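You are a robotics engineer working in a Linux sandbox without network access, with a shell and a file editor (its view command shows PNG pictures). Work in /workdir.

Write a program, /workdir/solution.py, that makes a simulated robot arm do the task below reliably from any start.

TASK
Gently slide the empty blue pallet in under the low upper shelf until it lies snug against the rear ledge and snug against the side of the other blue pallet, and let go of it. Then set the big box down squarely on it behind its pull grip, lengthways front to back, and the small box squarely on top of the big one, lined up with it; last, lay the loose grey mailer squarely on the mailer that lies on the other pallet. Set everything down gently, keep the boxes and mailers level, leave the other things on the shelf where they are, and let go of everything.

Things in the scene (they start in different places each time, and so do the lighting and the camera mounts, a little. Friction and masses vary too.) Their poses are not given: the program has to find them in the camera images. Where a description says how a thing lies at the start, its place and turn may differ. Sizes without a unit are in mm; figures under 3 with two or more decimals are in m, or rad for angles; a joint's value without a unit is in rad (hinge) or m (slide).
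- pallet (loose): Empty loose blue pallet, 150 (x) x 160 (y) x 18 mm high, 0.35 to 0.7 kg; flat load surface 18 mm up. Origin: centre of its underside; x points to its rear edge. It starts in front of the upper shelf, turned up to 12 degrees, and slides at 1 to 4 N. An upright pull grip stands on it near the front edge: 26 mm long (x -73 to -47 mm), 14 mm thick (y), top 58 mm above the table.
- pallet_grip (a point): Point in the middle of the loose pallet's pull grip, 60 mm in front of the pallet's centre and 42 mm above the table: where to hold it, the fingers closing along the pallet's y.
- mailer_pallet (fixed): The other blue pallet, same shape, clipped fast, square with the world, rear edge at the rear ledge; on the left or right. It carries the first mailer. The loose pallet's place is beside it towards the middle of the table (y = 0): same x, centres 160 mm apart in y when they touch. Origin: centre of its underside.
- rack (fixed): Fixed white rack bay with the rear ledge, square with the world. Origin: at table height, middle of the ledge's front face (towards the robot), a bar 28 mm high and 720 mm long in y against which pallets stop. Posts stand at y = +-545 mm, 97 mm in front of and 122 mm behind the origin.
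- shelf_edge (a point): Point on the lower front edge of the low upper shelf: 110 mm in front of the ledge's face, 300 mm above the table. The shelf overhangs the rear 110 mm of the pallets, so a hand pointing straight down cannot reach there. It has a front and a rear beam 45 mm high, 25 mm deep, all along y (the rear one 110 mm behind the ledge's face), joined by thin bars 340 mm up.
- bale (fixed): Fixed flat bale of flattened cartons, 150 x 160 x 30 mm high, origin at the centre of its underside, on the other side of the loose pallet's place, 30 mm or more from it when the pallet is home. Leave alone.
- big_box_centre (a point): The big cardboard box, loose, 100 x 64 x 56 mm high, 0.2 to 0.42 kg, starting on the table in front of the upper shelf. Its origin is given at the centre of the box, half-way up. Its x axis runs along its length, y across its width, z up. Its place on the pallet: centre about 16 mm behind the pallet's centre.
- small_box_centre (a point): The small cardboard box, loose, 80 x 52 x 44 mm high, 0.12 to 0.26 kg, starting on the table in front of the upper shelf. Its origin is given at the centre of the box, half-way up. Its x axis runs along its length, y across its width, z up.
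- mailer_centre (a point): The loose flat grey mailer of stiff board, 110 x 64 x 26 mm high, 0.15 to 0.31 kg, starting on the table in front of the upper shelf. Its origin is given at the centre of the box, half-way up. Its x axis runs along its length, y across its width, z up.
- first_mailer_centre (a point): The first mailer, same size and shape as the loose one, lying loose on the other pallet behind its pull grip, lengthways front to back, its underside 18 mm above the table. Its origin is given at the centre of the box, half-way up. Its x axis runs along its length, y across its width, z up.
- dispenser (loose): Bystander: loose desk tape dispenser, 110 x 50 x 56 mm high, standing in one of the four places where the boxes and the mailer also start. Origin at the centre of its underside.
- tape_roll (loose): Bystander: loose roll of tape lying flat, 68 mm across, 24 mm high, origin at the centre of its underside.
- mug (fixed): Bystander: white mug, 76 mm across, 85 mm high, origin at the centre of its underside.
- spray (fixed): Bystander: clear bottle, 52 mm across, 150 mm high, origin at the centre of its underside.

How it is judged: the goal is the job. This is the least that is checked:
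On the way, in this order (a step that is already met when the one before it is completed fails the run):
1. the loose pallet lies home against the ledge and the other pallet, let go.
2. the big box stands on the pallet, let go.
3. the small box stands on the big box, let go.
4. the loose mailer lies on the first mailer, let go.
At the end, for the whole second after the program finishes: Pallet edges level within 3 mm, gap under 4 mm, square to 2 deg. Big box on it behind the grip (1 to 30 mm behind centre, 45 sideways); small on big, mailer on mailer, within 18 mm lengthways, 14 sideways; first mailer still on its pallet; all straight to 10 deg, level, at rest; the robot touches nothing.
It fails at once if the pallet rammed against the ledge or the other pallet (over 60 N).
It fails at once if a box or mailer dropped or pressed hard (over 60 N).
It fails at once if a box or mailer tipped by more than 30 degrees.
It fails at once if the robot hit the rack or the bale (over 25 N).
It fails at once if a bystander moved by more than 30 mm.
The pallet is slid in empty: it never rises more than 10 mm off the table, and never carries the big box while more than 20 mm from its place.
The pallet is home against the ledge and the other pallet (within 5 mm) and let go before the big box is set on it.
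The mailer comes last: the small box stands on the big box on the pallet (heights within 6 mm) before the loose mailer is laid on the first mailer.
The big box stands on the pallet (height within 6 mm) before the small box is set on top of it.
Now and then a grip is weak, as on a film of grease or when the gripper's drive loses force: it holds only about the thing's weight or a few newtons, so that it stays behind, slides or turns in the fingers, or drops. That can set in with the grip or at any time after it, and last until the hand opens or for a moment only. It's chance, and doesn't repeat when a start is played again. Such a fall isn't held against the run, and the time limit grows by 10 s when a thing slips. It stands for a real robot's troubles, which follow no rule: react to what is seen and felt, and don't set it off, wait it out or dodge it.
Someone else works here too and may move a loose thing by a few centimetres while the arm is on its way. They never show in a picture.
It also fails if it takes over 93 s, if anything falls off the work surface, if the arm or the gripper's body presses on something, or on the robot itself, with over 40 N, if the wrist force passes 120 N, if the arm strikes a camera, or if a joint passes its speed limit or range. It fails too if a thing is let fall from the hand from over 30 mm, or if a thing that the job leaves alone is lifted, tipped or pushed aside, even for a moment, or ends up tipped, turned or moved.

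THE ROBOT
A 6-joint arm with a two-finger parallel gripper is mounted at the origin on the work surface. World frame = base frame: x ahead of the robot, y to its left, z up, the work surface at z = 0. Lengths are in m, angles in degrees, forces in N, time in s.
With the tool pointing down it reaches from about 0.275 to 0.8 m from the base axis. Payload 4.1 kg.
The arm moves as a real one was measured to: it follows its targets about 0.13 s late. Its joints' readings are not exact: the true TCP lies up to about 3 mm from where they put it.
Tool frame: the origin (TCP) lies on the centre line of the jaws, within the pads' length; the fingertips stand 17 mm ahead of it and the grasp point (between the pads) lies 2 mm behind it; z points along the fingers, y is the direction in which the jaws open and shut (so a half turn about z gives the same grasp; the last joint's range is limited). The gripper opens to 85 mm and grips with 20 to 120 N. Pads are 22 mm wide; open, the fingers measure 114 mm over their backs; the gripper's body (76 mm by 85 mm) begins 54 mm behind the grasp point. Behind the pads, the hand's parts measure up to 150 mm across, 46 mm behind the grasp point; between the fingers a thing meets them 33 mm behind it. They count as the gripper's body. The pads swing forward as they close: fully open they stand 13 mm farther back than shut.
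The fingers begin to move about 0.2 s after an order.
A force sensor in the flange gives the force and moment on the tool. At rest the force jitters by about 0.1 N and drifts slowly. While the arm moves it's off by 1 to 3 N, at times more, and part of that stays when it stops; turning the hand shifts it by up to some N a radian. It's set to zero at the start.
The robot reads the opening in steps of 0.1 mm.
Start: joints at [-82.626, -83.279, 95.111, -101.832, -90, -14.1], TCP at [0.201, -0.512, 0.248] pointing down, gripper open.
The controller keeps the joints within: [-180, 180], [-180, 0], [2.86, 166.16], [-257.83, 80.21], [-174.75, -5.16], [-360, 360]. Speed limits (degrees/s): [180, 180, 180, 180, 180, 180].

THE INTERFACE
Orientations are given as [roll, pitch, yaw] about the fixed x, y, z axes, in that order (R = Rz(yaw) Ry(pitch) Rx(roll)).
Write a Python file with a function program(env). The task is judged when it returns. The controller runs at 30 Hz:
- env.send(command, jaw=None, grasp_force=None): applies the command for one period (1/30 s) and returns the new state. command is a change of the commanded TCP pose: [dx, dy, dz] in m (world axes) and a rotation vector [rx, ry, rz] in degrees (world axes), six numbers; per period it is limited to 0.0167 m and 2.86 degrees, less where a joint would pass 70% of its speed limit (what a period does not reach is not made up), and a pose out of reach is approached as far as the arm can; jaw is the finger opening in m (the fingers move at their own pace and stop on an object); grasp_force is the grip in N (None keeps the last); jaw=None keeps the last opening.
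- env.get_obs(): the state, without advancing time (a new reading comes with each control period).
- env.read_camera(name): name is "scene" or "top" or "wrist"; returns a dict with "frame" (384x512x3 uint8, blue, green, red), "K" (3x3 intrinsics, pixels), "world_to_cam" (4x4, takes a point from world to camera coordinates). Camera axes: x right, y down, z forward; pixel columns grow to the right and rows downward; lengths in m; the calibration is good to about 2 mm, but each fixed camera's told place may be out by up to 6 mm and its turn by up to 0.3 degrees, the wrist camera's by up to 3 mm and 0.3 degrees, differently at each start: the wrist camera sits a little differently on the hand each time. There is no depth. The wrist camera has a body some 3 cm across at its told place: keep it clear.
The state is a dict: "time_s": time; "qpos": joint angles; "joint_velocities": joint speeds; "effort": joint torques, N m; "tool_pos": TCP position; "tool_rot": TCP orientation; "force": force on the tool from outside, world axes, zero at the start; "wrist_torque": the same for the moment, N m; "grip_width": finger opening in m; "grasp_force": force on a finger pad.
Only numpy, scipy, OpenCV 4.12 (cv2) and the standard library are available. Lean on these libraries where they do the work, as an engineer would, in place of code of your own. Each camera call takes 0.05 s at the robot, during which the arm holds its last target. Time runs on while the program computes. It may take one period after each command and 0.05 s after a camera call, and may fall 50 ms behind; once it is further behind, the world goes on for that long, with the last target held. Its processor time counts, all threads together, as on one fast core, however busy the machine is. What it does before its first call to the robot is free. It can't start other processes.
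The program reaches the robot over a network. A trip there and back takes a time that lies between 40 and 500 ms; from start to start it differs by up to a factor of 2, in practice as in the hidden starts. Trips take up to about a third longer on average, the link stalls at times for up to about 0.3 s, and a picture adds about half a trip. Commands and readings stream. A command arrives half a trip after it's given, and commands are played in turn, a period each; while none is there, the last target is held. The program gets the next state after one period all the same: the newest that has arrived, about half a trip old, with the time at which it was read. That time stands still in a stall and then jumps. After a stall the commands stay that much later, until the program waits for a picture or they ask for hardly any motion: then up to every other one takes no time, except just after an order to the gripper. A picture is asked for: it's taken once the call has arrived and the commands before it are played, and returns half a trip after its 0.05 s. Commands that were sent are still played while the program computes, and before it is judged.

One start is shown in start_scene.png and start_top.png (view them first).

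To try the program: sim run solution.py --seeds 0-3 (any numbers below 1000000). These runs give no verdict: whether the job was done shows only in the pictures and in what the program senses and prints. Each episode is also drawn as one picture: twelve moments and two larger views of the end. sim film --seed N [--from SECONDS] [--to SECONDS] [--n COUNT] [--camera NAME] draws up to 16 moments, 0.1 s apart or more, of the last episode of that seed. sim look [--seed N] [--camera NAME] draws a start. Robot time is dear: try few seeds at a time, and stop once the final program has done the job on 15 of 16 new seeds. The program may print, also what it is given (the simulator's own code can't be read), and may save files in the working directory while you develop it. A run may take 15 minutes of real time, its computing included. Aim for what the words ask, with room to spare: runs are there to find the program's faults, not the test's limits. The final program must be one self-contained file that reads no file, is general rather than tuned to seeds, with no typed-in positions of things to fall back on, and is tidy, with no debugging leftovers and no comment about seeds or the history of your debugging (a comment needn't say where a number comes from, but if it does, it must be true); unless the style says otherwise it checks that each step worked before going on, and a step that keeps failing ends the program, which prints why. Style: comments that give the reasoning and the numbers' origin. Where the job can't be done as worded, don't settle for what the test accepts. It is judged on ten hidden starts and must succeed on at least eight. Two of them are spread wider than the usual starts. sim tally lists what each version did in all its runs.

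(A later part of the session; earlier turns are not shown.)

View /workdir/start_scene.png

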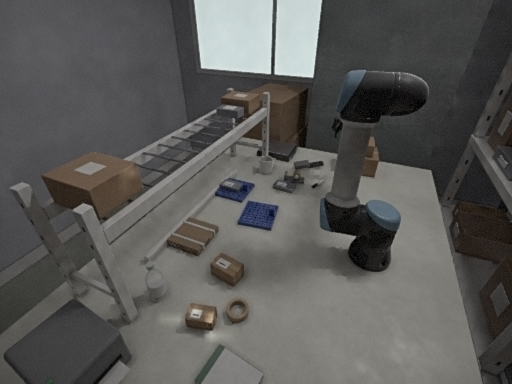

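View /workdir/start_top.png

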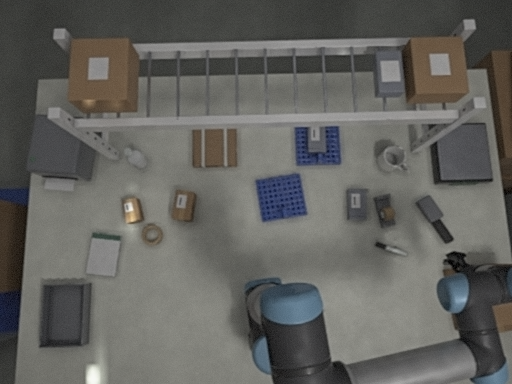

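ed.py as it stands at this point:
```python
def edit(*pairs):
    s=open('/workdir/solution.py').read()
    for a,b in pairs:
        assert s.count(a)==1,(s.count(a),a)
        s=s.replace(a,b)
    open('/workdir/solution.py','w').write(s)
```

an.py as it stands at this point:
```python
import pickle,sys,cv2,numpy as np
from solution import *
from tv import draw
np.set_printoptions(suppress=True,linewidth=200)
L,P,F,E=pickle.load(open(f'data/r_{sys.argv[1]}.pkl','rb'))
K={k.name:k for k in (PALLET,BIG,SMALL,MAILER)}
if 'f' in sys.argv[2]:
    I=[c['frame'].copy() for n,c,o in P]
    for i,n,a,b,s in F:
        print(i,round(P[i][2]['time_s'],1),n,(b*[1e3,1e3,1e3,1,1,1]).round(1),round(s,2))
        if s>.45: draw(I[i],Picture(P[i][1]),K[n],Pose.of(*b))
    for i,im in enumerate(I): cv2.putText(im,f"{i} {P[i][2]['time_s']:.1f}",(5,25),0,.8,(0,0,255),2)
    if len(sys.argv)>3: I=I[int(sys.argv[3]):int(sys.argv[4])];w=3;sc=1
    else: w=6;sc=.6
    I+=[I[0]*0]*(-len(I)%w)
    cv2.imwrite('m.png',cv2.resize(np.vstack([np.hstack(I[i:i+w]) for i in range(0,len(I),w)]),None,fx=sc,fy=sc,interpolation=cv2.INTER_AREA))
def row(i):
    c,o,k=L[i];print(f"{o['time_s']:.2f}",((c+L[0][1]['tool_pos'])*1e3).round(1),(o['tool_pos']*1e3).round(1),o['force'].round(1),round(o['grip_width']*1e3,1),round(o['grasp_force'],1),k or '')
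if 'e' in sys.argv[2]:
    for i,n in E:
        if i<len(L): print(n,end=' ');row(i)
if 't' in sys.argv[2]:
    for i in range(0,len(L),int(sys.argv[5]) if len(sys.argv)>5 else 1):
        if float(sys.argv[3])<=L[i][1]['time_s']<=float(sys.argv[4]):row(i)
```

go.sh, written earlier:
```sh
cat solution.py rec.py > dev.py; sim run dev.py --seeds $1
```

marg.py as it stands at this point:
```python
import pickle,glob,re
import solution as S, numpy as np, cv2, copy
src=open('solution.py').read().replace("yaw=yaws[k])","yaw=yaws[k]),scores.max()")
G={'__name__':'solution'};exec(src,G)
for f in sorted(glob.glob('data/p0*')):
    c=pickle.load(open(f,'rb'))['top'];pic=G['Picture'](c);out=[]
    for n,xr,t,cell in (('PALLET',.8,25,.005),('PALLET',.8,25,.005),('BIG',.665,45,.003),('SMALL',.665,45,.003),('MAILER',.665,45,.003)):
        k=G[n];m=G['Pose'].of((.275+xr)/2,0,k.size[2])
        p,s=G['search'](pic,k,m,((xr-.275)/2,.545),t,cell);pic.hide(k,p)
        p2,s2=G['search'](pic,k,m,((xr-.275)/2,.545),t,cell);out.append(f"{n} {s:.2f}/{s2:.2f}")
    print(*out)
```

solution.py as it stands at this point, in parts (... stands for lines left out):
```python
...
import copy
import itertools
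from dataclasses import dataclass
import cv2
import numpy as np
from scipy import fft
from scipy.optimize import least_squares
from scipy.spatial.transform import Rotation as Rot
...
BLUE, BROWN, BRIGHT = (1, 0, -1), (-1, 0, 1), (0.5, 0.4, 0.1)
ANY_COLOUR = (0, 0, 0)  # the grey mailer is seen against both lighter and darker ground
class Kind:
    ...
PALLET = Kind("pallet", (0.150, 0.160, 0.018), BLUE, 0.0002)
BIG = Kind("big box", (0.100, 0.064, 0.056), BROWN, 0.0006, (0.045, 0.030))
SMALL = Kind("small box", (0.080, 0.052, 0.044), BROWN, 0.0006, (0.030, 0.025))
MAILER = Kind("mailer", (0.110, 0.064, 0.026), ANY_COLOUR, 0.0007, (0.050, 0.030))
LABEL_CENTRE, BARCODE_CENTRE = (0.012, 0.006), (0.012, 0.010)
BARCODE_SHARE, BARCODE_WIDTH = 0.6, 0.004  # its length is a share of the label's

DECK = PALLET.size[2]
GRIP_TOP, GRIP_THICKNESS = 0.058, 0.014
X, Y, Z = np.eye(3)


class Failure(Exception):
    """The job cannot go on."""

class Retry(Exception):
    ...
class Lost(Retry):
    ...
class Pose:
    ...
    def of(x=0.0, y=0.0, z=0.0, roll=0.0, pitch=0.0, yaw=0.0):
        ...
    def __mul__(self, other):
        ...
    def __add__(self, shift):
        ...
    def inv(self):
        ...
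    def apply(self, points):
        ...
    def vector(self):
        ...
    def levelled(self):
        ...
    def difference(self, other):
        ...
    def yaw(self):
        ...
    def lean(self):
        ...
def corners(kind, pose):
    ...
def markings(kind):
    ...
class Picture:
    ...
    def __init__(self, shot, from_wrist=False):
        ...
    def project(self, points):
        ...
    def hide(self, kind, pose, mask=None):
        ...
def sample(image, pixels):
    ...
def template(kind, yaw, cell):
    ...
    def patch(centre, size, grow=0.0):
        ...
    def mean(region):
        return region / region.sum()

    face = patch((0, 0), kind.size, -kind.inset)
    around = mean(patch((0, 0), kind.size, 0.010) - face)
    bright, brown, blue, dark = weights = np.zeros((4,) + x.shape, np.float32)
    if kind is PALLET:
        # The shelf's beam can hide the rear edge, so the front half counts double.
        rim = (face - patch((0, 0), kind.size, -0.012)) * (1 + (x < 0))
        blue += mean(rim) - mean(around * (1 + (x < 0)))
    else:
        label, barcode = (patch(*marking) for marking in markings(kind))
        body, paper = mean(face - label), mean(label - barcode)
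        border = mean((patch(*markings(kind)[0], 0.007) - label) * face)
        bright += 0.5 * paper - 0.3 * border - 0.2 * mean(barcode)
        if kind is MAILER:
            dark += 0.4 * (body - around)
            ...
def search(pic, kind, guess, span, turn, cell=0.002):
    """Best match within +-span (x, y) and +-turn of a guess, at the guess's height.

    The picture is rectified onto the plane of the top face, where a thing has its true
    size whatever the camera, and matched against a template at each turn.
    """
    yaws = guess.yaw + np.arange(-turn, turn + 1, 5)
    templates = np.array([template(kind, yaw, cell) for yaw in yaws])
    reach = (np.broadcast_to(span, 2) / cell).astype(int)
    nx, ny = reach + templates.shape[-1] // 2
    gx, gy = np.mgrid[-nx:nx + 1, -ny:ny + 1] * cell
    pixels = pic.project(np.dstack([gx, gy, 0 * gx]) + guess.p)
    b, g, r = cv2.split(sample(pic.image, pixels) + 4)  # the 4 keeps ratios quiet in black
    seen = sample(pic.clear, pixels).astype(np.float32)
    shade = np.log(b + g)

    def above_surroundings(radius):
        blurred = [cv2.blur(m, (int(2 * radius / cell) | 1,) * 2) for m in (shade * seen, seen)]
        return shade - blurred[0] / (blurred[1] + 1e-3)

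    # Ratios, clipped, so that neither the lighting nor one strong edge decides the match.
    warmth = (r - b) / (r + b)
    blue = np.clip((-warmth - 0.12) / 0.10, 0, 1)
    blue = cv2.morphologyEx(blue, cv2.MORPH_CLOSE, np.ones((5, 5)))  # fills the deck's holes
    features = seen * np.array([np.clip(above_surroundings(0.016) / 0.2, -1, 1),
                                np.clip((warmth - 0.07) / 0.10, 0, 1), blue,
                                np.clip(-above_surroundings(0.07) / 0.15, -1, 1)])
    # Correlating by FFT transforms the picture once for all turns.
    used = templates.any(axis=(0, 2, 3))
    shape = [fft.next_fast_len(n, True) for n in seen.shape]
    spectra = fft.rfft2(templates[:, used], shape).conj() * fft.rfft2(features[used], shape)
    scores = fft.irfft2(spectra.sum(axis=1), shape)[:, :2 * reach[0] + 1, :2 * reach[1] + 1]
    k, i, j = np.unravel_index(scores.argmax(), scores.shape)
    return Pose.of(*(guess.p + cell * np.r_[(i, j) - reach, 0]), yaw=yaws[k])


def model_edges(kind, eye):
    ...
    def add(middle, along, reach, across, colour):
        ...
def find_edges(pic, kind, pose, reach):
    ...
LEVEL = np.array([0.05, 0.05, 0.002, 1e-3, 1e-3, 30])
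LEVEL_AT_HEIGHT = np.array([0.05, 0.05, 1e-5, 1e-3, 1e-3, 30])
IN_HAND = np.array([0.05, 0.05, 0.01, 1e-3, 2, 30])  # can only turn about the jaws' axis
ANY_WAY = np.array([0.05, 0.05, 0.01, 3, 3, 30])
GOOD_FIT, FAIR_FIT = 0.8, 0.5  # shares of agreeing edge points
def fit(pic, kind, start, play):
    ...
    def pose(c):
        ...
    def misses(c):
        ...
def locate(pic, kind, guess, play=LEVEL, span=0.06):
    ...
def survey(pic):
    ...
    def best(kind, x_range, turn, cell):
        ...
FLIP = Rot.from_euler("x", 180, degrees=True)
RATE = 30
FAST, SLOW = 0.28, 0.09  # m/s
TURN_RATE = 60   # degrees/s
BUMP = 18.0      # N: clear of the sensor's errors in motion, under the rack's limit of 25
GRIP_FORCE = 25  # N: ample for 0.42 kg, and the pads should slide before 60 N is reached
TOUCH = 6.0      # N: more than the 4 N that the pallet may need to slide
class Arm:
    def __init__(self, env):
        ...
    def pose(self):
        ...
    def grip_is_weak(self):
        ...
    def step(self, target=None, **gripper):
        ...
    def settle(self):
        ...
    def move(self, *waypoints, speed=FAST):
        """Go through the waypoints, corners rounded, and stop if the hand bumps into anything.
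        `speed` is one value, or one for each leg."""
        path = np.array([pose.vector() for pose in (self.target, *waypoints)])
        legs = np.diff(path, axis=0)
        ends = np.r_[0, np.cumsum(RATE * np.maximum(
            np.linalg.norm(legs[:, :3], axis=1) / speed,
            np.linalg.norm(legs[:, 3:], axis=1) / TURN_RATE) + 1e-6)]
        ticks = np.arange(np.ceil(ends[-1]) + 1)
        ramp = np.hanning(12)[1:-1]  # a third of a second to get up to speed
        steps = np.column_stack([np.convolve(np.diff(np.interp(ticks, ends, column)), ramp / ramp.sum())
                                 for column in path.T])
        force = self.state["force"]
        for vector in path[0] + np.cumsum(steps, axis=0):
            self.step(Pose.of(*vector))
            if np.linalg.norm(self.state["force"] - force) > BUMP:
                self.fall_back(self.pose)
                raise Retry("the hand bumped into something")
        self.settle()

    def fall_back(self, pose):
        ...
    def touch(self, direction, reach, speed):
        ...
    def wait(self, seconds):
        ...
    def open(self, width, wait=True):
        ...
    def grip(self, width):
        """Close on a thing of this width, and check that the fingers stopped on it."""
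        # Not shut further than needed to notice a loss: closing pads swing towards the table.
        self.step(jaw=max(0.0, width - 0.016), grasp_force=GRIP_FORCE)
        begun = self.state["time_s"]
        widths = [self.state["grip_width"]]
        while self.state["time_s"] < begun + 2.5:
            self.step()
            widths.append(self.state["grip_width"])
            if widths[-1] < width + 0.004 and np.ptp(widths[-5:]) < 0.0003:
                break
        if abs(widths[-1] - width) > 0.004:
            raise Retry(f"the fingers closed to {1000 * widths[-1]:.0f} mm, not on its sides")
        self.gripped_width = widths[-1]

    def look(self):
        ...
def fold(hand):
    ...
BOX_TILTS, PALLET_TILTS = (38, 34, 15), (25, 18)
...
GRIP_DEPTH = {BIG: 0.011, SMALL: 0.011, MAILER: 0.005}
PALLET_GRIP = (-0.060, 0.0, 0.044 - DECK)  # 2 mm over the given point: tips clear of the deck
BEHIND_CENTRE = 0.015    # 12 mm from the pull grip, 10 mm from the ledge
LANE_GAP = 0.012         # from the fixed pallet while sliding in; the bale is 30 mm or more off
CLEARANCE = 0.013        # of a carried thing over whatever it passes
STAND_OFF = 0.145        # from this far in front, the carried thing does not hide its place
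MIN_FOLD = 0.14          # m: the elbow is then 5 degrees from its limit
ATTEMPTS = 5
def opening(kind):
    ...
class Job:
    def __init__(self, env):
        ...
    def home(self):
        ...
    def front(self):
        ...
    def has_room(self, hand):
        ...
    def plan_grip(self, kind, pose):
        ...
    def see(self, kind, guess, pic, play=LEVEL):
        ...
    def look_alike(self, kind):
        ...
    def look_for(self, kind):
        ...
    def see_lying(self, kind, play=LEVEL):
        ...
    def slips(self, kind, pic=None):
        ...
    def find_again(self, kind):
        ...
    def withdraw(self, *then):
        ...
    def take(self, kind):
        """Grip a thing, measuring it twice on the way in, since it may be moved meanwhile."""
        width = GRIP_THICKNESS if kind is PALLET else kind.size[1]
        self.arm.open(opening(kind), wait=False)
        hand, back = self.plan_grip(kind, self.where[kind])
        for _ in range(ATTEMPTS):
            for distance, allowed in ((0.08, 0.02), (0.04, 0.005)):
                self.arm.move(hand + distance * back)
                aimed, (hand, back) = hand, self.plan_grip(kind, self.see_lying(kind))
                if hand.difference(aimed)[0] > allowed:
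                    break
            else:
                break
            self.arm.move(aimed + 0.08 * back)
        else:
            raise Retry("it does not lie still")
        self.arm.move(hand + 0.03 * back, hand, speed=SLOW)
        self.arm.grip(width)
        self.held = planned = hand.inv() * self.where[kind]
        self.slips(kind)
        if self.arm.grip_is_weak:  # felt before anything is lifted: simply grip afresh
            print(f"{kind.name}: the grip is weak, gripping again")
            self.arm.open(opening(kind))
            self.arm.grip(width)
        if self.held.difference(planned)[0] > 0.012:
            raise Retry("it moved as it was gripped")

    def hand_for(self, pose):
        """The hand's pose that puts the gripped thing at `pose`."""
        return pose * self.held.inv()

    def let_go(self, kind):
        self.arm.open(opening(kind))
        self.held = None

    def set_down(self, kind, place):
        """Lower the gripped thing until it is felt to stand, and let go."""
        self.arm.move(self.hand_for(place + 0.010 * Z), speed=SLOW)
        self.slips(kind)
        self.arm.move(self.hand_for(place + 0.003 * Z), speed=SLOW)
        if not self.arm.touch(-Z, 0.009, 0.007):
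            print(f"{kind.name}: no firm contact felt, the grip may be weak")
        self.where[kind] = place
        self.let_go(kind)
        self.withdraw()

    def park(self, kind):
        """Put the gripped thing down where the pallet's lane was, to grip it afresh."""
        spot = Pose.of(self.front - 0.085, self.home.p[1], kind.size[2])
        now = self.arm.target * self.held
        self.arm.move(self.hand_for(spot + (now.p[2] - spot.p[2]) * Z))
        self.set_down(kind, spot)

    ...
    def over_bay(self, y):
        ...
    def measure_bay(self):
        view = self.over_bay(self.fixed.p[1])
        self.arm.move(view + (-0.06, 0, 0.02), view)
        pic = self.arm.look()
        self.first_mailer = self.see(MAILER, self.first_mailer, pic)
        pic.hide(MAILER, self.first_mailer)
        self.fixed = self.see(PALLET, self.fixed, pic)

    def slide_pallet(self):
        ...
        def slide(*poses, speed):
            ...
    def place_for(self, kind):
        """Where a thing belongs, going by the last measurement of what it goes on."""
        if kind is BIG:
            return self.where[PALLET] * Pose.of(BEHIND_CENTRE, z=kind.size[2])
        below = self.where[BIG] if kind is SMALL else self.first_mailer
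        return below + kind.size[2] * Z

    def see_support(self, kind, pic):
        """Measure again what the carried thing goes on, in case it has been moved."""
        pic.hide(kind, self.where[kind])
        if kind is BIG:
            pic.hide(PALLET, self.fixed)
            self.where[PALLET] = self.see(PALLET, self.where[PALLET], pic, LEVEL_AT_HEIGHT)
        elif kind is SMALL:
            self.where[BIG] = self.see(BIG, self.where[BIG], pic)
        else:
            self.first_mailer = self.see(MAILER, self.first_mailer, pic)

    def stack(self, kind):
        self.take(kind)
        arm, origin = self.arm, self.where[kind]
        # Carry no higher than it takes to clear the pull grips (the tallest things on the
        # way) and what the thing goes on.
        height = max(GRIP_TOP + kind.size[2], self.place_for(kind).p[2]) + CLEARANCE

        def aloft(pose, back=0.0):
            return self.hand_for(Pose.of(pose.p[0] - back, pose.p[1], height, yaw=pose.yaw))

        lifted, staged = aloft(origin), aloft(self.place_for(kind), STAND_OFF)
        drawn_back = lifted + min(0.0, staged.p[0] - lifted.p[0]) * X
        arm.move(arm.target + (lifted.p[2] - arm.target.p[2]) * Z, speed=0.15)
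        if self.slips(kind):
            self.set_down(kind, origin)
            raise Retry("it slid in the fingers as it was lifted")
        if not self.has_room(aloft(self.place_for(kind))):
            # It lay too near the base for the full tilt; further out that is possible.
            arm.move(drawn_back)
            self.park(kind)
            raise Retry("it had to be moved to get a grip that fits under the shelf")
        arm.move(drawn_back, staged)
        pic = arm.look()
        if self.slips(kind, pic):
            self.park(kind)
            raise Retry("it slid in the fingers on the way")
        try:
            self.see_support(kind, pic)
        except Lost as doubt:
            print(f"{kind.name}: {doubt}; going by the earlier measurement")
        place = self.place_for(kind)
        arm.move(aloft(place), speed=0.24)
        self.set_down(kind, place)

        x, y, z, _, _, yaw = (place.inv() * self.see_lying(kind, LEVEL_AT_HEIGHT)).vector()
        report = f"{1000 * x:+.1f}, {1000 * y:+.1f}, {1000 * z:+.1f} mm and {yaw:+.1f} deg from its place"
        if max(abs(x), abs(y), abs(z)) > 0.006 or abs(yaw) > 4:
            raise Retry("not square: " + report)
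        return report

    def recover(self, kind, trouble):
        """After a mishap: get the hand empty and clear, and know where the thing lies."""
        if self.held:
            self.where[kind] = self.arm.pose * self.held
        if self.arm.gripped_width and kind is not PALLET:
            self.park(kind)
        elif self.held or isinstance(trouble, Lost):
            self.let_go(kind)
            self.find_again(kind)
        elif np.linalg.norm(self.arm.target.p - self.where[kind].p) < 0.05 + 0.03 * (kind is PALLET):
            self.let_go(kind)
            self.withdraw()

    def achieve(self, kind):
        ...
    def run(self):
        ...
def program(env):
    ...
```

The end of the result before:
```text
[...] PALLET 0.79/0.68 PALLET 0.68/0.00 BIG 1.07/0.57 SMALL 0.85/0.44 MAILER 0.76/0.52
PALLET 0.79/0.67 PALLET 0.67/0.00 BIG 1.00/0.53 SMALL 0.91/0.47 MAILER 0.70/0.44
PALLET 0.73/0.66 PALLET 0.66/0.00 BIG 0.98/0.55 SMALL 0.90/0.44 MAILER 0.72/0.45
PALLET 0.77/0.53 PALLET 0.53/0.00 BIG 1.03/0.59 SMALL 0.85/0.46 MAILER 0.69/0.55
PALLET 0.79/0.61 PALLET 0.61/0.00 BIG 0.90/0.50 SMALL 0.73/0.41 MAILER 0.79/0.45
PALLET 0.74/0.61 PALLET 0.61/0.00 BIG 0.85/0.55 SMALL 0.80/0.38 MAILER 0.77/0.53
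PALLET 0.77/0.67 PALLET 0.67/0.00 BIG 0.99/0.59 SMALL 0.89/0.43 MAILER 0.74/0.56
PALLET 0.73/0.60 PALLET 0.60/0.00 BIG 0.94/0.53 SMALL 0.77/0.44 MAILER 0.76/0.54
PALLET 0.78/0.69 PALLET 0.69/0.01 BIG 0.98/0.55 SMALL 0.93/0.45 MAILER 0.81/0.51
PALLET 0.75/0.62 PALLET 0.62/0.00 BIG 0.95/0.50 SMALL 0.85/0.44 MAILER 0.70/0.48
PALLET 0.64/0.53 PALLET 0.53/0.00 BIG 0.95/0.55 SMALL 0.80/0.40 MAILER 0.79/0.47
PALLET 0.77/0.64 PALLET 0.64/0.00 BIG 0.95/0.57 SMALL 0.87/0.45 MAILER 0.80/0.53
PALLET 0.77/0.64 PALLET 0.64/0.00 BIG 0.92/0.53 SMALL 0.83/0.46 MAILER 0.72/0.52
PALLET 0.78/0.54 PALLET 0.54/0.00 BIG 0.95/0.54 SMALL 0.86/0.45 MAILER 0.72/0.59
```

```bash
cd /workdir; cat > marg2.py <<'E'
import pickle,glob
import numpy as np, cv2, copy, solution as S
D=[]
for f in sorted(glob.glob('data/p0*'))+sorted(glob.glob('data/r_*'))[:0]:
    c=pickle.load(open(f,'rb'))['top'];fx,th=S.survey(S.Picture(c));D.append((c,fx,th))
base=open('solution.py').read().replace("yaw=yaws[k])","yaw=yaws[k]),scores.max()")
old="dark += 0.4 * (body - around)"
for new in (old,"dark += 0.2 * (body - around)","dark += 0.3 * body - 0.15 * around - 0.3 * paper","dark += 0.25 * body - 0.1 * around - 0.15 * paper", "dark += 0.1 * (body - around)"):
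  G={'__name__':'solution'};exec(base.replace(old,new),G);R=[]
  for c,fx,th in D:
    pic=G['Picture'](c);pic.hide(S.PALLET,fx)
    for k in (S.PALLET,S.BIG,S.SMALL):pic.hide(k,th[k])
    k=G['MAILER'];m=G['Pose'].of(.47,0,.026)
    p,s=G['search'](pic,k,m,(.195,.545),45,.003);pic.hide(k,p);p2,s2=G['search'](pic,k,m,(.195,.545),45,.003)
    R.append((round(float(s2/s),2),round(float(s),2),p2.p[:2].round(2).tolist(),bool(np.linalg.norm(p.p-th[S.MAILER].p)<.01)))
  print(new,sorted(R)[-4:],all(r[3] for r in R))
E
python3 marg2.py
```

```text
dark += 0.4 * (body - around) [(0.78, 0.66, [0.42, -0.54], True), (0.8, 0.69, [0.45, 0.2], True), (0.82, 0.72, [0.39, -0.38], True), (0.92, 0.61, [0.29, -0.54], True)] True
dark += 0.2 * (body - around) [(0.61, 0.64, [0.38, -0.38], True), (0.62, 0.6, [0.57, -0.5], True), (0.67, 0.6, [0.28, -0.46], True), (0.71, 0.54, [0.29, -0.54], True)] True
dark += 0.3 * body - 0.15 * around - 0.3 * paper [(0.57, 0.89, [0.66, -0.49], True), (0.57, 1.05, [0.35, 0.52], True), (0.59, 0.89, [0.65, -0.52], True), (0.64, 1.0, [0.66, -0.54], True)] True
dark += 0.25 * body - 0.1 * around - 0.15 * paper [(0.51, 0.89, [0.35, 0.52], True), (0.52, 0.73, [0.65, -0.52], True), (0.52, 0.77, [0.28, -0.46], True), (0.55, 0.85, [0.66, -0.54], True)] True
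dark += 0.1 * (body - around) [(0.55, 0.6, [0.59, -0.49], True), (0.61, 0.55, [0.57, -0.5], True), (0.62, 0.51, [0.32, -0.51], True), (0.67, 0.54, [0.28, -0.46], True)] True
```

```bash
cd /workdir; python3 - <<'E'
from ed import edit
edit(
("dark += 0.4 * (body - around)","dark += 0.25 * body - 0.1 * around - 0.15 * paper  # other grey things lack the label"),
('raise Retry("the hand bumped','raise Lost("the hand bumped'),
('raise Retry(f"the fingers closed','raise Lost(f"the fingers closed'),
('''            raise Retry("it moved as it was gripped")''','''            self.let_go(kind)
            raise Lost("it moved as it was gripped")'''),
('''        elif np.linalg.norm(self.arm.target.p - self.where[kind].p) < 0.05 + 0.03 * (kind is PALLET):
            self.let_go(kind)
            self.withdraw()
''',''),
('''        now = self.arm.target * self.held
        self.arm.move(self.hand_for(spot + (now.p[2] - spot.p[2]) * Z))
''','''        here, above = self.aloft(kind, self.arm.target * self.held), self.aloft(kind, spot)
        self.arm.move(here, here + min(0.0, above.p[0] - here.p[0]) * X, above)
'''),
('''    def let_go(self''','''    def aloft(self, kind, pose):
        """The hand's pose that carries the gripped thing over `pose`: no higher than it takes
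        to clear the pull grips, the tallest things on the way, and what the thing goes on."""
        height = max(GRIP_TOP + kind.size[2], self.place_for(kind).p[2]) + CLEARANCE
        return self.hand_for(Pose.of(*pose.p[:2], height, yaw=pose.yaw))

    def let_go(self'''),
)
s=open('solution.py').read()
a=s.index("        # Carry no higher than");b=s.index("        pic = arm.look()\n        if self.slips")
s=s[:a]+'''        arm.move(arm.target + (self.aloft(kind, origin).p[2] - arm.target.p[2]) * Z, speed=0.15)
        if self.slips(kind):
            self.set_down(kind, origin)
            raise Retry("it slid in the fingers as it was lifted")
        entry = self.aloft(kind, self.place_for(kind))
        if not self.has_room(entry):
            # It lay too near the base for the full tilt; further out that is possible.
            self.park(kind)
            raise Retry("it had to be moved to get a grip that fits under the shelf")
        staged = entry + -STAND_OFF * X
        arm.move(arm.target + min(0.0, staged.p[0] - arm.target.p[0]) * X, staged)
'''+s[b:]
s=s.replace("arm.move(aloft(place), speed","arm.move(self.aloft(kind, place), speed")
open('solution.py','w').write(s)
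E
sh go.sh 4-11
```

```text
seed 4: ran (56.65 s, 0.57 s of it while the program computed)
  peaks (forces smoothed over 0.04 s; joint_speed as a share of its limit): {'wrist_N': 15.43, 'joint_speed': 0.41}
  printed:
    pallet: -0.1 mm from level, gap -0.1 mm, turned 0.0 deg, side and ledge felt: [True, True]
    big box: +0.0, +0.5, +0.0 mm and +0.2 deg from its place
    small box: -0.9, +0.2, -0.0 mm and +0.1 deg from its place
    mailer: -1.7, +0.2, -0.0 mm and -0.1 deg from its place
    key 280662
seed 5: ran (66.2 s, 0.65 s of it while the program computed)
  peaks (forces smoothed over 0.04 s; joint_speed as a share of its limit): {'wrist_N': 26.74, 'joint_speed': 0.6}
  printed:
    pallet: +0.0 mm from level, gap -0.2 mm, turned 0.0 deg, side and ledge felt: [True, True]
    big box: -0.6, +0.1, +0.0 mm and +0.2 deg from its place
    small box: -1.0, -0.2, -0.0 mm and -0.0 deg from its place
    mailer: the grip is weak, gripping again
    mailer, at 49 s: it slipped out of the fingers
    mailer: -1.8, -0.1, -0.0 mm and -0.1 deg from its place
    key 204916
seed 6: ran (59.78 s, 0.78 s of it while the program computed)
  peaks (forces smoothed over 0.04 s; joint_speed as a share of its limit): {'wrist_N': 17.98, 'joint_speed': 0.38}
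  printed:
    pallet: -0.1 mm from level, gap -0.0 mm, turned -0.0 deg, side and ledge felt: [True, True]
    big box: -0.4, +0.4, +0.0 mm and +0.2 deg from its place
    small box: -0.8, +0.2, -0.0 mm and +0.2 deg from its place
    mailer: -2.0, +0.2, -0.0 mm and -0.0 deg from its place
    key 39342
seed 7: ran (59.12 s, 0.53 s of it while the program computed)
  peaks (forces smoothed over 0.04 s; joint_speed as a share of its limit): {'wrist_N': 22.88, 'joint_speed': 0.3}
  printed:
    pallet: -0.0 mm from level, gap -0.4 mm, turned -0.0 deg, side and ledge felt: [True, True]
    big box: -0.4, +0.1, +0.0 mm and +0.1 deg from its place
    small box: the grip is weak, gripping again
    small box: -0.4, -0.2, -0.0 mm and +0.4 deg from its place
    mailer: +2.7, +0.6, +0.0 mm and -0.0 deg from its place
    key 246459
seed 8: ran (57.33 s, 0.33 s of it while the program computed)
  peaks (forces smoothed over 0.04 s; joint_speed as a share of its limit): {'wrist_N': 12.93, 'joint_speed': 0.36}; upsets: ['pallet was moved 16 mm at 2.2 s']
  printed:
    pallet: -0.9 mm from level, gap 0.3 mm, turned 0.2 deg, side and ledge felt: [True, True]
    big box: +0.6, -0.2, +0.0 mm and +0.2 deg from its place
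    small box: -0.0, -0.3, -0.0 mm and +0.0 deg from its place
    mailer: -1.6, -0.3, -0.0 mm and -0.1 deg from its place
    key 103921
seed 9: ran (61.79 s, 0.47 s of it while the program computed)
  peaks (forces smoothed over 0.04 s; joint_speed as a share of its limit): {'wrist_N': 15.63, 'joint_speed': 0.28}; upsets: ['pallet was moved 22 mm at 4.0 s']
  printed:
    pallet: -0.3 mm from level, gap -0.2 mm, turned 0.2 deg, side and ledge felt: [True, False]
    big box: +0.0, +0.1, +0.0 mm and +0.1 deg from its place
    small box: -1.5, -0.2, -0.0 mm and +0.3 deg from its place
    mailer: -1.4, +0.1, -0.0 mm and -0.4 deg from its place
    key 326755
seed 10: ran (61.17 s, 0.36 s of it while the program computed)
  peaks (forces smoothed over 0.04 s; joint_speed as a share of its limit): {'wrist_N': 18.93, 'joint_speed': 0.46}
  printed:
    pallet: -0.0 mm from level, gap -0.1 mm, turned 0.0 deg, side and ledge felt: [True, True]
    big box: +0.3, +0.5, +0.0 mm and +0.1 deg from its place
    small box: -1.1, +0.2, -0.0 mm and -0.2 deg from its place
    mailer: the grip is weak, gripping again
    mailer: -1.9, +0.3, -0.0 mm and -0.1 deg from its place
    key 38771
seed 11: ran (60.39 s, 0.34 s of it while the program computed)
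  peaks (forces smoothed over 0.04 s; joint_speed as a share of its limit): {'wrist_N': 15.28, 'joint_speed': 0.32}
  printed:
    pallet: +0.5 mm from level, gap -0.7 mm, turned 0.1 deg, side and ledge felt: [True, True]
    big box: -0.3, -0.3, +0.0 mm and +0.2 deg from its place
    small box: -0.6, -0.4, -0.0 mm and -0.0 deg from its place
    mailer: -1.3, -0.5, -0.0 mm and -0.2 deg from its place
    key 396420
seed 4 drawn, picture: /workdir/pics/film_35_4.png
seed 5 drawn, picture: /workdir/pics/film_35_5.png
seed 6 drawn, picture: /workdir/pics/film_35_6.png
seed 7 drawn, picture: /workdir/pics/film_35_7.png
seed 8 drawn, picture: /workdir/pics/film_35_8.png
seed 9 drawn, picture: /workdir/pics/film_35_9.png
seed 10 drawn, picture: /workdir/pics/film_35_10.png
seed 11 drawn, picture: /workdir/pics/film_35_11.png
8 run
```

```bash
cd /workdir; cat > stats.py <<'E'
import pickle,sys,glob,numpy as np
for k in sys.argv[1:]:
    L,P,F,E=pickle.load(open(f'data/r_{k}.pkl','rb'))
    best={}
    for i,n,a,b,s in F: best[i,n]=max(best.get((i,n),0),s)
    low=sorted((round(float(s),2),i,n) for (i,n),s in best.items())[:3]
    pk=[];ev=[e for e in E if e[1]!='look']+[(len(L),'')]
    for (a,n),(b,_) in zip(ev,ev[1:]):
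        if b>a>0:
            f=np.array([o['force'] for c,o,_ in L[a:b]]);d=np.linalg.norm(f-L[a-1][1]['force'],axis=1).max()
            if d>(9 if n!='touch' else 17): pk.append((n,round(L[a][1]['time_s'],1),round(float(d))))
    print(k,low,pk)
E
python3 stats.py 280662 204916 39342 246459 103921 326755 38771 396420; python3 an.py 204916 t 46 50 2;  python3 an.py 326755 t 15 20 5; python3 an.py 246459 f 24 33 | tail -12
```

View /workdir/m.png

View /workdir/pics/film_35_5.png

```text
280662 [(0.74, 6, 'pallet'), (0.74, 17, 'small box'), (0.75, 19, 'small box')] []
204916 [(0.79, 32, 'mailer'), (0.82, 19, 'small box'), (0.83, 24, 'mailer')] [('open', 13.9, 16), ('open', 27.7, 14)]
39342 [(0.76, 6, 'pallet'), (0.8, 4, 'pallet'), (0.83, 19, 'small box')] [('touch', 13.7, 17), ('grip', 21.3, 11), ('move', 22.0, 9), ('touch', 55.6, 19)]
246459 [(0.72, 7, 'pallet'), (0.8, 6, 'pallet'), (0.83, 14, 'big box')] [('grip', 22.2, 10), ('open', 43.4, 10), ('move', 54.7, 13), ('open', 56.0, 10)]
103921 [(0.75, 18, 'small box'), (0.88, 14, 'big box'), (0.88, 17, 'small box')] [('touch', 53.2, 17)]
326755 [(0.76, 20, 'small box'), (0.8, 24, 'mailer'), (0.81, 19, 'small box')] [('grip', 51.5, 12), ('touch', 57.4, 18), ('open', 58.8, 17)]
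38771 [(0.86, 21, 'small box'), (0.87, 6, 'pallet'), (0.89, 4, 'pallet')] [('touch', 14.4, 17)]
396420 [(0.83, 1, 'mailer'), (0.87, 14, 'big box'), (0.87, 19, 'small box')] []
46.04 [409.1 196.2  21.6] [403.1 196.5  36.9] [-4.6 -2.5 -2.4] 78.0 0.0 
46.12 [409.5 196.2  20.6] [405.4 196.4  31. ] [-3.7 -1.1 -1.8] 78.0 0.0 
46.17 [409.6 196.2  20.5] [407.  196.3  26.9] [-2.7 -1.6 -2.1] 78.0 0.0 
46.24 [409.6 196.2  20.5] [408.3 196.2  23.5] [-3.2 -2.  -1.8] 78.0 0.0 
46.31 [409.6 196.2  20.5] [409.  196.1  21.6] [-3.4 -2.3 -1.7] 78.0 0.0 
46.38 [409.6 196.2  20.5] [409.3 196.1  20.8] [-4.1 -2.8 -1.9] 78.0 0.0 
46.44 [409.6 196.2  20.5] [409.5 196.1  20.5] [-3.2 -3.2 -2.1] 78.0 0.0 
46.51 [409.6 196.2  20.5] [409.5 196.2  20.5] [-3.8 -3.2 -2.4] 78.0 0.0 
46.58 [409.6 196.2  20.5] [409.5 196.2  20.5] [-3.4 -2.7 -2.4] 78.0 0.0 
46.65 [409.6 196.2  20.5] [409.6 196.2  20.4] [-4.  -2.8 -2.6] 78.0 0.0 
46.71 [409.6 196.2  20.5] [409.6 196.2  20.5] [-3.3 -2.5 -2.7] 77.4 0.0 
46.77 [409.6 196.2  20.5] [409.6 196.2  20.4] [-3.2 -2.7 -2.1] 68.8 0.0 
46.83 [409.6 196.2  20.5] [409.7 196.2  20.6] [-4.3 -2.1  0.4] 63.3 28.7 
46.92 [409.6 196.2  20.5] [409.7 196.2  20.6] [-3.9 -2.5 -0.1] 63.3 28.7 
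46.98 [409.6 196.2  20.5] [409.7 196.2  20.6] [-3.8 -2.8  0.2] 63.3 28.7 
47.18 [409.6 196.2  20.5] [409.6 196.2  20.5] [-3.1 -2.6 -2.3] 63.9 3.9 
47.25 [409.6 196.2  20.5] [409.6 196.2  20.5] [-3.3 -2.6 -2.3] 63.9 3.8 
47.32 [409.6 196.2  20.5] [409.6 196.2  20.5] [-3.1 -2.7 -2. ] 63.9 3.8 
47.38 [409.6 196.2  20.5] [409.6 196.2  20.5] [-3.5 -2.8 -2.3] 65.1 0.0 
47.45 [409.6 196.2  20.5] [409.6 196.2  20.5] [-3.5 -2.8 -1.9] 74.1 0.0 
47.52 [409.6 196.2  20.5] [409.6 196.2  20.5] [-3.5 -2.6 -2.2] 78.0 0.0 {'jaw': 0.048, 'grasp_force': 25}
47.54 [409.6 196.2  20.5] [409.6 196.2  20.5] [-3.1 -2.2 -1.7] 78.0 0.0 
47.65 [409.6 196.2  20.5] [409.6 196.2  20.5] [-3.3 -2.6 -1.6] 78.0 0.0 
47.72 [409.6 196.2  20.5] [409.6 196.2  20.5] [-3.  -2.5 -2.1] 78.0 0.0 
47.78 [409.6 196.2  20.5] [409.6 196.2  20.5] [-3.3 -2.7 -1.9] 73.4 0.0 
47.85 [409.6 196.2  20.5] [409.6 196.2  20.5] [-3.5 -2.5 -2. ] 64.1 0.0 
47.91 [409.6 196.2  20.5] [409.6 196.2  20.6] [-3.6 -2.8  0.5] 63.3 29.1 
47.98 [409.6 196.2  20.5] [409.7 196.2  20.6] [-4.1 -2.4  0. ] 63.3 29.1 
48.05 [409.6 196.2  20.5] [409.7 196.2  20.6] [-3.7 -2.7 -0.1] 63.3 29.1 
48.12 [409.6 196.2  21.7] [409.6 196.2  20.5] [-2.7 -2.7 -1.9] 63.8 11.9 
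48.18 [409.6 196.2  25.8] [409.6 196.2  20.5] [-2.8 -2.8 -2.2] 63.8 8.7 
48.25 [409.6 196.2  33.4] [409.5 196.2  20.8] [-3.3 -2.2 -3.1] 63.8 8.4 
48.32 [409.6 196.2  43. ] [409.5 196.1  22.4] [-3.9 -2.5 -2.8] 63.8 7.8 
48.39 [409.6 196.2  53. ] [409.5 196.1  27.2] [-3.5 -2.3 -4.3] 63.8 6.0 
48.46 [409.6 196.2  63. ] [409.5 196.1  34.4] [-5.  -2.7 -4.5] 63.8 3.9 
48.52 [409.6 196.2  72.9] [409.6 196.1  43.4] [-5.6 -2.6 -2.5] 58.6 0.0 
48.58 [409.6 196.2  77.6] [409.7 196.2  51.8] [-3.6 -1.8 -1. ] 49.9 0.0 {'jaw': 0.078}
48.65 [409.6 196.2  77.6] [409.8 196.2  61.8] [-3.6 -3.  -2.4] 48.0 0.0 
48.72 [409.6 196.2  77.6] [409.9 196.3  70.8] [-3.1 -2.5 -1.3] 48.0 0.0 
48.78 [409.6 196.2  77.6] [409.9 196.3  75.5] [-4.4 -2.2 -2.3] 48.0 0.0 
48.86 [409.6 196.2  77.6] [409.7 196.3  77.2] [-3.7 -2.7 -2.1] 49.4 0.0 
48.92 [409.6 196.2  77.6] [409.6 196.2  77.5] [-4.2 -3.1 -3.2] 57.4 0.0 
48.98 [409.6 196.2  77.6] [409.6 196.2  77.6] [-4.2 -3.1 -2.9] 65.9 0.0 
49.05 [409.6 196.2  77.6] [409.6 196.2  77.7] [-4.  -2.6 -3.4] 76.2 0.0 
49.12 [409.4 196.2  78.1] [409.6 196.2  77.6] [-4.1 -2.6 -2.9] 78.0 0.0 
49.18 [408.3 196.2  80.8] [409.6 196.2  77.6] [-4.  -2.7 -3.2] 78.0 0.0 
49.25 [405.7 196.3  87.4] [409.5 196.2  77.7] [-3.9 -2.9 -3.4] 78.0 0.0 
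49.33 [401.7 196.5  97.2] [409.  196.2  78.9] [-3.5 -2.1 -3.2] 78.0 0.0 
49.38 [397.3 196.7 108.3] [407.8 196.2  81.7] [-3.3 -2.6 -2.8] 78.0 0.0 
49.44 [392.9 196.9 119.4] [405.6 196.2  87. ] [-2.2 -2.2 -3.4] 78.0 0.0 
49.51 [388.4 197.  130.5] [402.3 196.4  95.6] [-3.2 -2.8 -2.7] 78.0 0.0 
49.59 [383.8 197.1 141.2] [397.3 196.7 108.6] [-2.3 -1.2 -2.2] 78.0 0.0 
49.66 [378.9 196.8 150.4] [393.  196.9 119.6] [-2.7 -1.3 -3.9] 78.0 0.0 
49.72 [373.4 196.  157.5] [389.2 197.1 129.1] [-3.7 -1.4 -1.5] 78.0 0.0 
49.78 [367.7 194.9 163. ] [384.5 197.1 139.3] [-5.5 -1.1 -1.3] 78.0 0.0 
49.85 [363.1 194.  167. ] [379.6 196.8 148. ] [-4.4 -2.2 -2.1] 78.0 0.0 
49.92 [360.6 193.5 169.3] [374.5 196.2 155.3] [-2.5 -2.3 -1.9] 78.0 0.0 
49.98 [359.8 193.3 169.9] [369.6 195.3 161.2] [-1.5 -2.2 -0.1] 78.0 0.0 
15.08 [604.  -20.8  44.7] [603.6 -20.5  44.6] [-1.1  5.1 -1. ] 13.8 18.1 
15.26 [604.3 -20.8  44.7] [603.8 -20.5  44.5] [-3.1  5.1  0.2] 13.8 18.2 
15.43 [604.6 -20.8  44.7] [604.1 -20.5  44.5] [-2.7  5.6 -0.1] 13.8 18.2 
15.58 [605.  -20.8  44.7] [604.4 -20.5  44.5] [-2.6  5.3 -0.2] 13.8 18.2 
15.76 [605.3 -20.8  44.7] [604.8 -20.5  44.5] [-2.7  4.7 -0.1] 13.8 18.2 
15.93 [605.6 -20.8  44.7] [605.1 -20.5  44.5] [-2.3  5.7 -0.1] 13.8 18.2 
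16.09 [606.  -20.8  44.7] [605.5 -20.5  44.5] [-3.   5.2  0.2] 13.8 18.2 
16.26 [606.3 -20.8  44.7] [605.8 -20.5  44.5] [-3.2  5.4 -0.2] 13.8 18.2 
16.42 [606.6 -20.8  44.7] [606.1 -20.5  44.6] [-3.4  5.7  0.6] 13.8 18.4 
16.58 [607.  -20.8  44.7] [606.5 -20.5  44.6] [-3.2  5.4 -0.1] 13.8 18.5 
16.76 [607.3 -20.8  44.7] [606.8 -20.4  44.6] [-4.   4.6  0.3] 13.8 18.6 
16.92 [607.6 -20.8  44.7] [607.1 -20.4  44.6] [-3.5  4.5  0.3] 13.8 18.3 
17.08 [608.  -20.8  44.7] [607.5 -20.4  44.6] [-3.3  5.   0.6] 13.8 18.2 
17.26 [608.3 -20.8  44.7] [607.8 -20.4  44.6] [-3.4  5.  -0.1] 13.8 18.2 
17.43 [608.6 -20.8  44.7] [608.2 -20.4  44.6] [-3.2  5.   0.5] 13.8 18.2 
17.59 [609.  -20.8  44.7] [608.5 -20.4  44.6] [-3.2  5.2  0.7] 13.8 18.2 
17.75 [609.3 -20.8  44.7] [608.8 -20.4  44.6] [-3.4  5.4  1. ] 13.8 18.2 
17.91 [609.6 -20.8  44.7] [609.1 -20.4  44.6] [-3.9  5.5  1.2] 13.8 18.2 
18.09 [610.  -20.8  44.7] [609.5 -20.4  44.6] [-3.6  5.6  1.1] 13.8 18.2 
18.24 [610.3 -20.8  44.7] [609.8 -20.4  44.6] [-3.3  5.6  1.1] 13.8 18.2 
18.43 [610.4 -20.8  44.7] [610.2 -20.4  44.6] [-3.6  5.   0.7] 13.8 18.2 
18.58 [610.4 -20.8  44.7] [610.3 -20.4  44.6] [-3.4  5.8  0.6] 13.8 18.2 
18.76 [610.4 -20.8  44.7] [610.4 -20.8  44.7] [-1.8  2.8 -0.3] 35.8 0.0 
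18.92 [610.4 -20.8  44.8] [610.4 -20.8  44.7] [-1.7  2.6 -0.6] 54.9 0.0 
19.09 [604.8 -20.8  60.1] [610.3 -20.8  45. ] [-1.3  2.1 -0.6] 55.1 0.0 
19.26 [593.4 -29.5  94.5] [605.2 -20.8  57.9] [-0.7  1.7 -1.9] 55.1 0.0 
19.42 [594.1 -69.  105.7] [595.9 -27.9  87.9] [-1.2  4.7  1.7] 55.1 0.0 
19.58 [ 596.5 -100.8  109.6] [594.4 -60.9 103.8] [-1.7  0.9  0.4] 55.1 0.0 
19.76 [ 596.7 -103.9  110. ] [596.3 -95.7 109. ] [-0.9  1.2  1.6] 55.1 0.0 
19.93 [ 596.7 -103.9  110. ] [ 596.7 -103.4  109.9] [-1.5  2.1 -0.3] 55.1 0.0 
19 40.1 big box [673.2  22.6  74.7  -0.    0.    0.9] 0.9
20 41.9 small box [673.4  22.8 127.5   0.   -0.2   0.8] 0.93
21 45.4 small box [672.7  22.4 118.7  -0.    0.    1.3] 0.88
22 47.5 mailer [422.1 346.8  26.6  -0.    0.   11.8] 0.89
23 48.3 mailer [422.1 347.2  26.3  -0.    0.   11.6] 0.86
24 50.0 mailer [422.5 347.5  27.    0.    1.4  11.7] 0.95
25 51.2 mailer [422.3 347.4  96.9  -0.    1.9  11.9] 0.95
26 52.6 mailer [531.  176.8  95.9  -0.   -0.9   0.3] 0.95
26 52.6 mailer [679.8 177.7  40.4   0.    0.   -0.7] 0.8
26 52.6 mailer [679.6 177.7  40.6   0.    0.   -0.7] 0.82
27 54.7 mailer [679.4 177.7  76.1  -0.    0.4  -0.9] 0.94
28 57.7 mailer [682.3 178.3  66.6   0.    0.   -0.8] 0.94
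```

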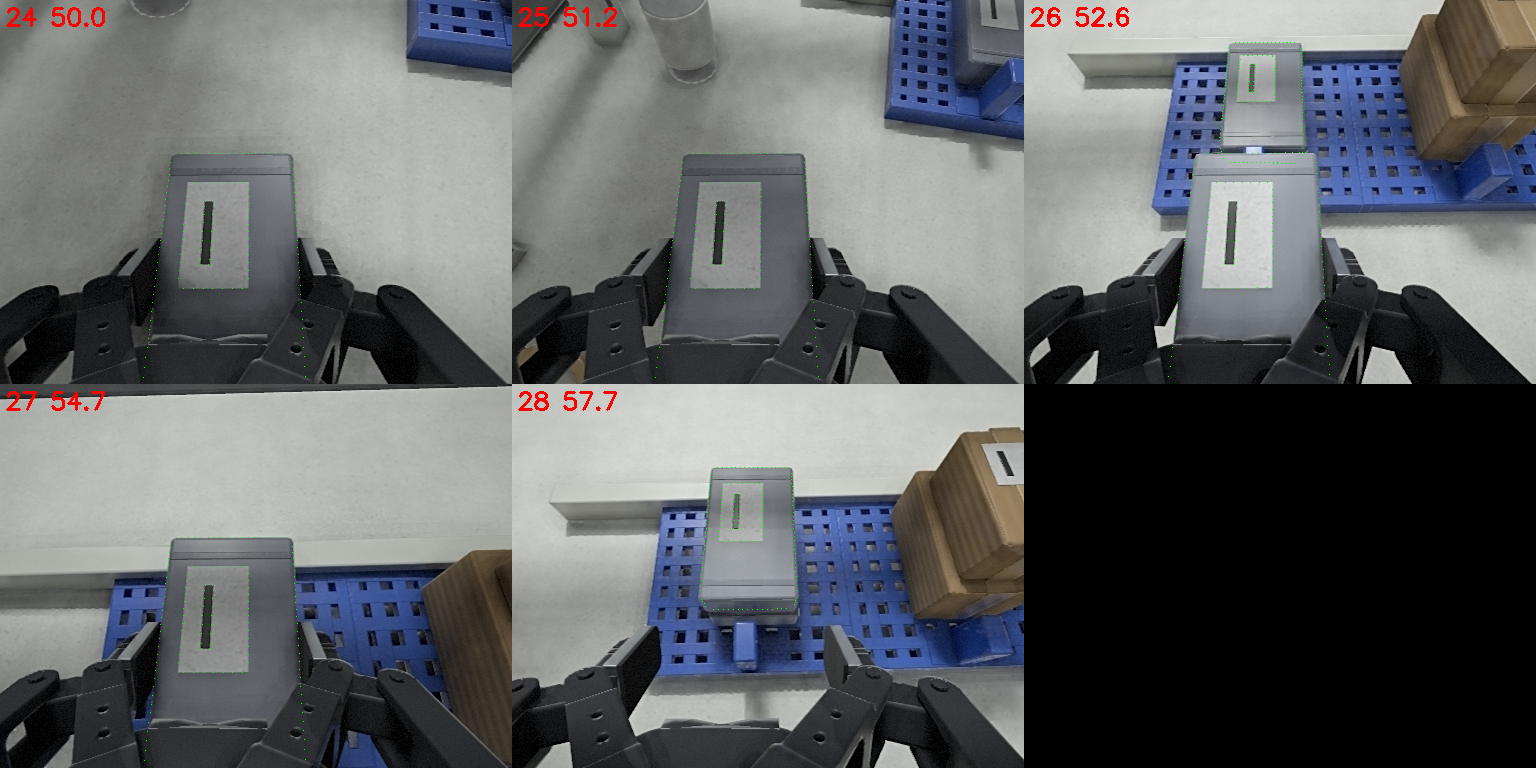

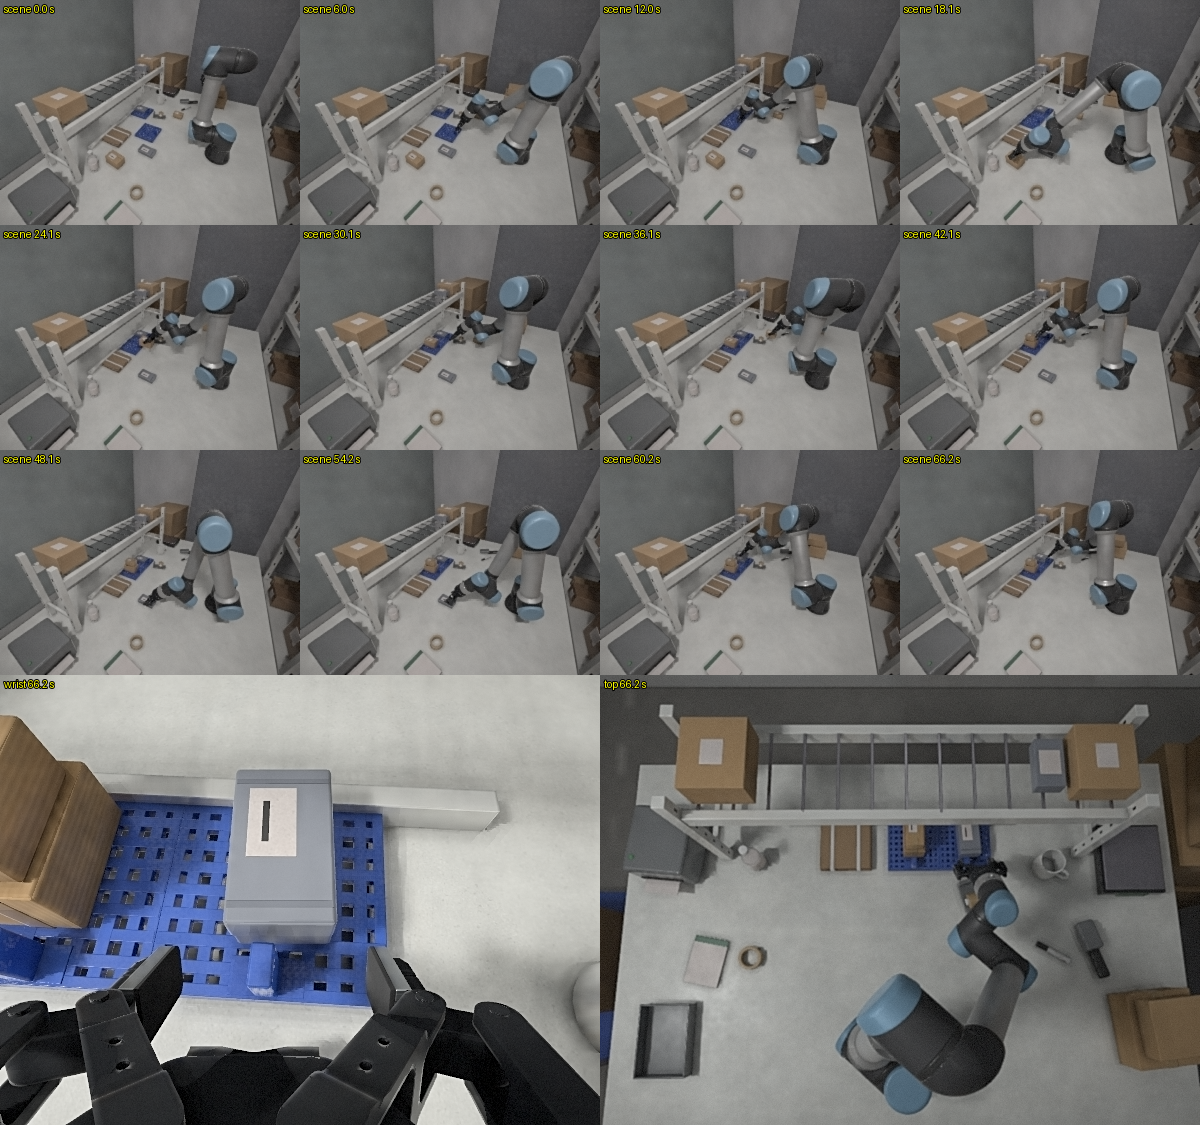

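```bash
cd /workdir; python3 - <<'E'
from ed import edit
s=open('solution.py').read()
def between(a,b): return s[s.index(a):s.index(b)]
edit(
(between("        self.arm.grip(width)\n        self.held = planned","        if self.held.difference(planned)"),
'''        self.held = planned = hand.inv() * self.where[kind]
        for _ in range(ATTEMPTS):
            self.arm.grip(width)
            self.slips(kind)
            if not self.arm.grip_is_weak:
                break
            print(f"{kind.name}: the pads press too weakly, gripping again")
            self.arm.open(opening(kind))
        else:
            raise Failure("the gripper keeps losing its force")
'''),
("self.see(BIG, self.where[BIG], pic)","self.see(BIG, self.where[BIG], pic, LEVEL_AT_HEIGHT)"),
('''        else:
            self.first_mailer = self.see(MAILER, self.first_mailer, pic)''','''        else:
            self.first_mailer = self.see(MAILER, self.first_mailer, pic, LEVEL_AT_HEIGHT)'''),
('''in case it has been moved."""''','''in case it has been moved. Its height
        is kept from the view from above, as this slanting view tells it badly."""'''),
('''        below = self.where[BIG] if kind is SMALL else self.first_mailer
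        return below + kind.size[2] * Z
''','''        if kind is SMALL:
            return self.where[BIG] + kind.size[2] * Z
        # The pull grip stands higher than the first mailer: stay 4 mm behind it.
        foremost = self.fixed.p[0] + GRIP_REAR + 0.004 + kind.size[0] / 2
        return self.first_mailer + (max(0.0, foremost - self.first_mailer.p[0]), 0, kind.size[2])
'''),
("GRIP_TOP, GRIP_THICKNESS = 0.058, 0.014","GRIP_TOP, GRIP_REAR, GRIP_THICKNESS = 0.058, -0.047, 0.014  # the pallets' pull grips"),
('''place + 0.003 * Z), speed=SLOW)
        if not self.arm.touch(-Z, 0.009, 0.007)''','''place + 0.004 * Z), speed=SLOW)
        if not self.arm.touch(-Z, 0.011, 0.006)'''),
)
E
cat > inj.py <<'E'

# test only: let the carried thing go once, when its centre passes a trigger
_send=_E.send; _done=set(); _st={'n':0,'jaw':None}
_jobs=[]; _ji=Job.__init__
def _init(s,e): _jobs.append(s); _ji(s,e)
Job.__init__=_init
_cur=[None]; _stack=Job.stack
def _stk(s,k): _cur[0]=k; return _stack(s,k)
Job.stack=_stk
def _send2(s,c,**k):
    j=_jobs[0]
    if 'jaw' in k: _st['jaw']=k['jaw']; _st['n']=0
    kind=_cur[0]
    if kind and j.arm.gripped_width and kind not in _done:
        p=j.arm.target.p; t=j.place_for(kind).p; trig=TRIG[kind.name]
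        if trig and p[2]>0.085 and (abs(p[1]-t[1])<trig[1] and p[0]-t[0]>trig[0]):
            _done.add(kind); _st['n']=7; k=dict(k,jaw=kind.size[1]+0.006); print('INJECT',kind.name,j.arm.state['time_s'])
    elif _st['n']:
        _st['n']-=1
        if _st['n']==0: k=dict(k,jaw=_st['jaw'])
    return _send(s,c,**k)
_E.send=_send2
E
cat > goi.sh <<'E'
(cat solution.py rec.py inj.py; echo "TRIG=$2") > dev.py; sim run dev.py --seeds $1
E
sh goi.sh 4 "{'big box':(-1,.12),'small box':(-1,.02),'mailer':(-.005,.01)}"
```

```text
seed 4: ran (95.0 s, 0.78 s of it while the program computed)
  peaks (forces smoothed over 0.04 s; joint_speed as a share of its limit): {'wrist_N': 14.22, 'joint_speed': 0.63}
  printed:
    pallet, at 18 s: not snug: -2.2 mm from level, gap -0.2 mm, turned -0.0 deg, side and ledge felt: [True, False]
    pallet: -0.0 mm from level, gap -0.1 mm, turned 0.0 deg, side and ledge felt: [True, True]
    INJECT big box 33.4583
    big box, at 34 s: it slipped out of the fingers
    big box: +0.2, +0.5, +0.0 mm and +0.2 deg from its place
    INJECT small box 54.775
    small box, at 55 s: it slipped out of the fingers
    small box: +0.1, +0.4, +0.0 mm and -0.1 deg from its place
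    INJECT mailer 79.5667
    mailer, at 80 s: it slipped out of the fingers
    mailer: -1.6, +0.2, -0.0 mm and -0.1 deg from its place
    key 280662
seed 4 drawn, picture: /workdir/pics/film_36_4.png
1 run
```

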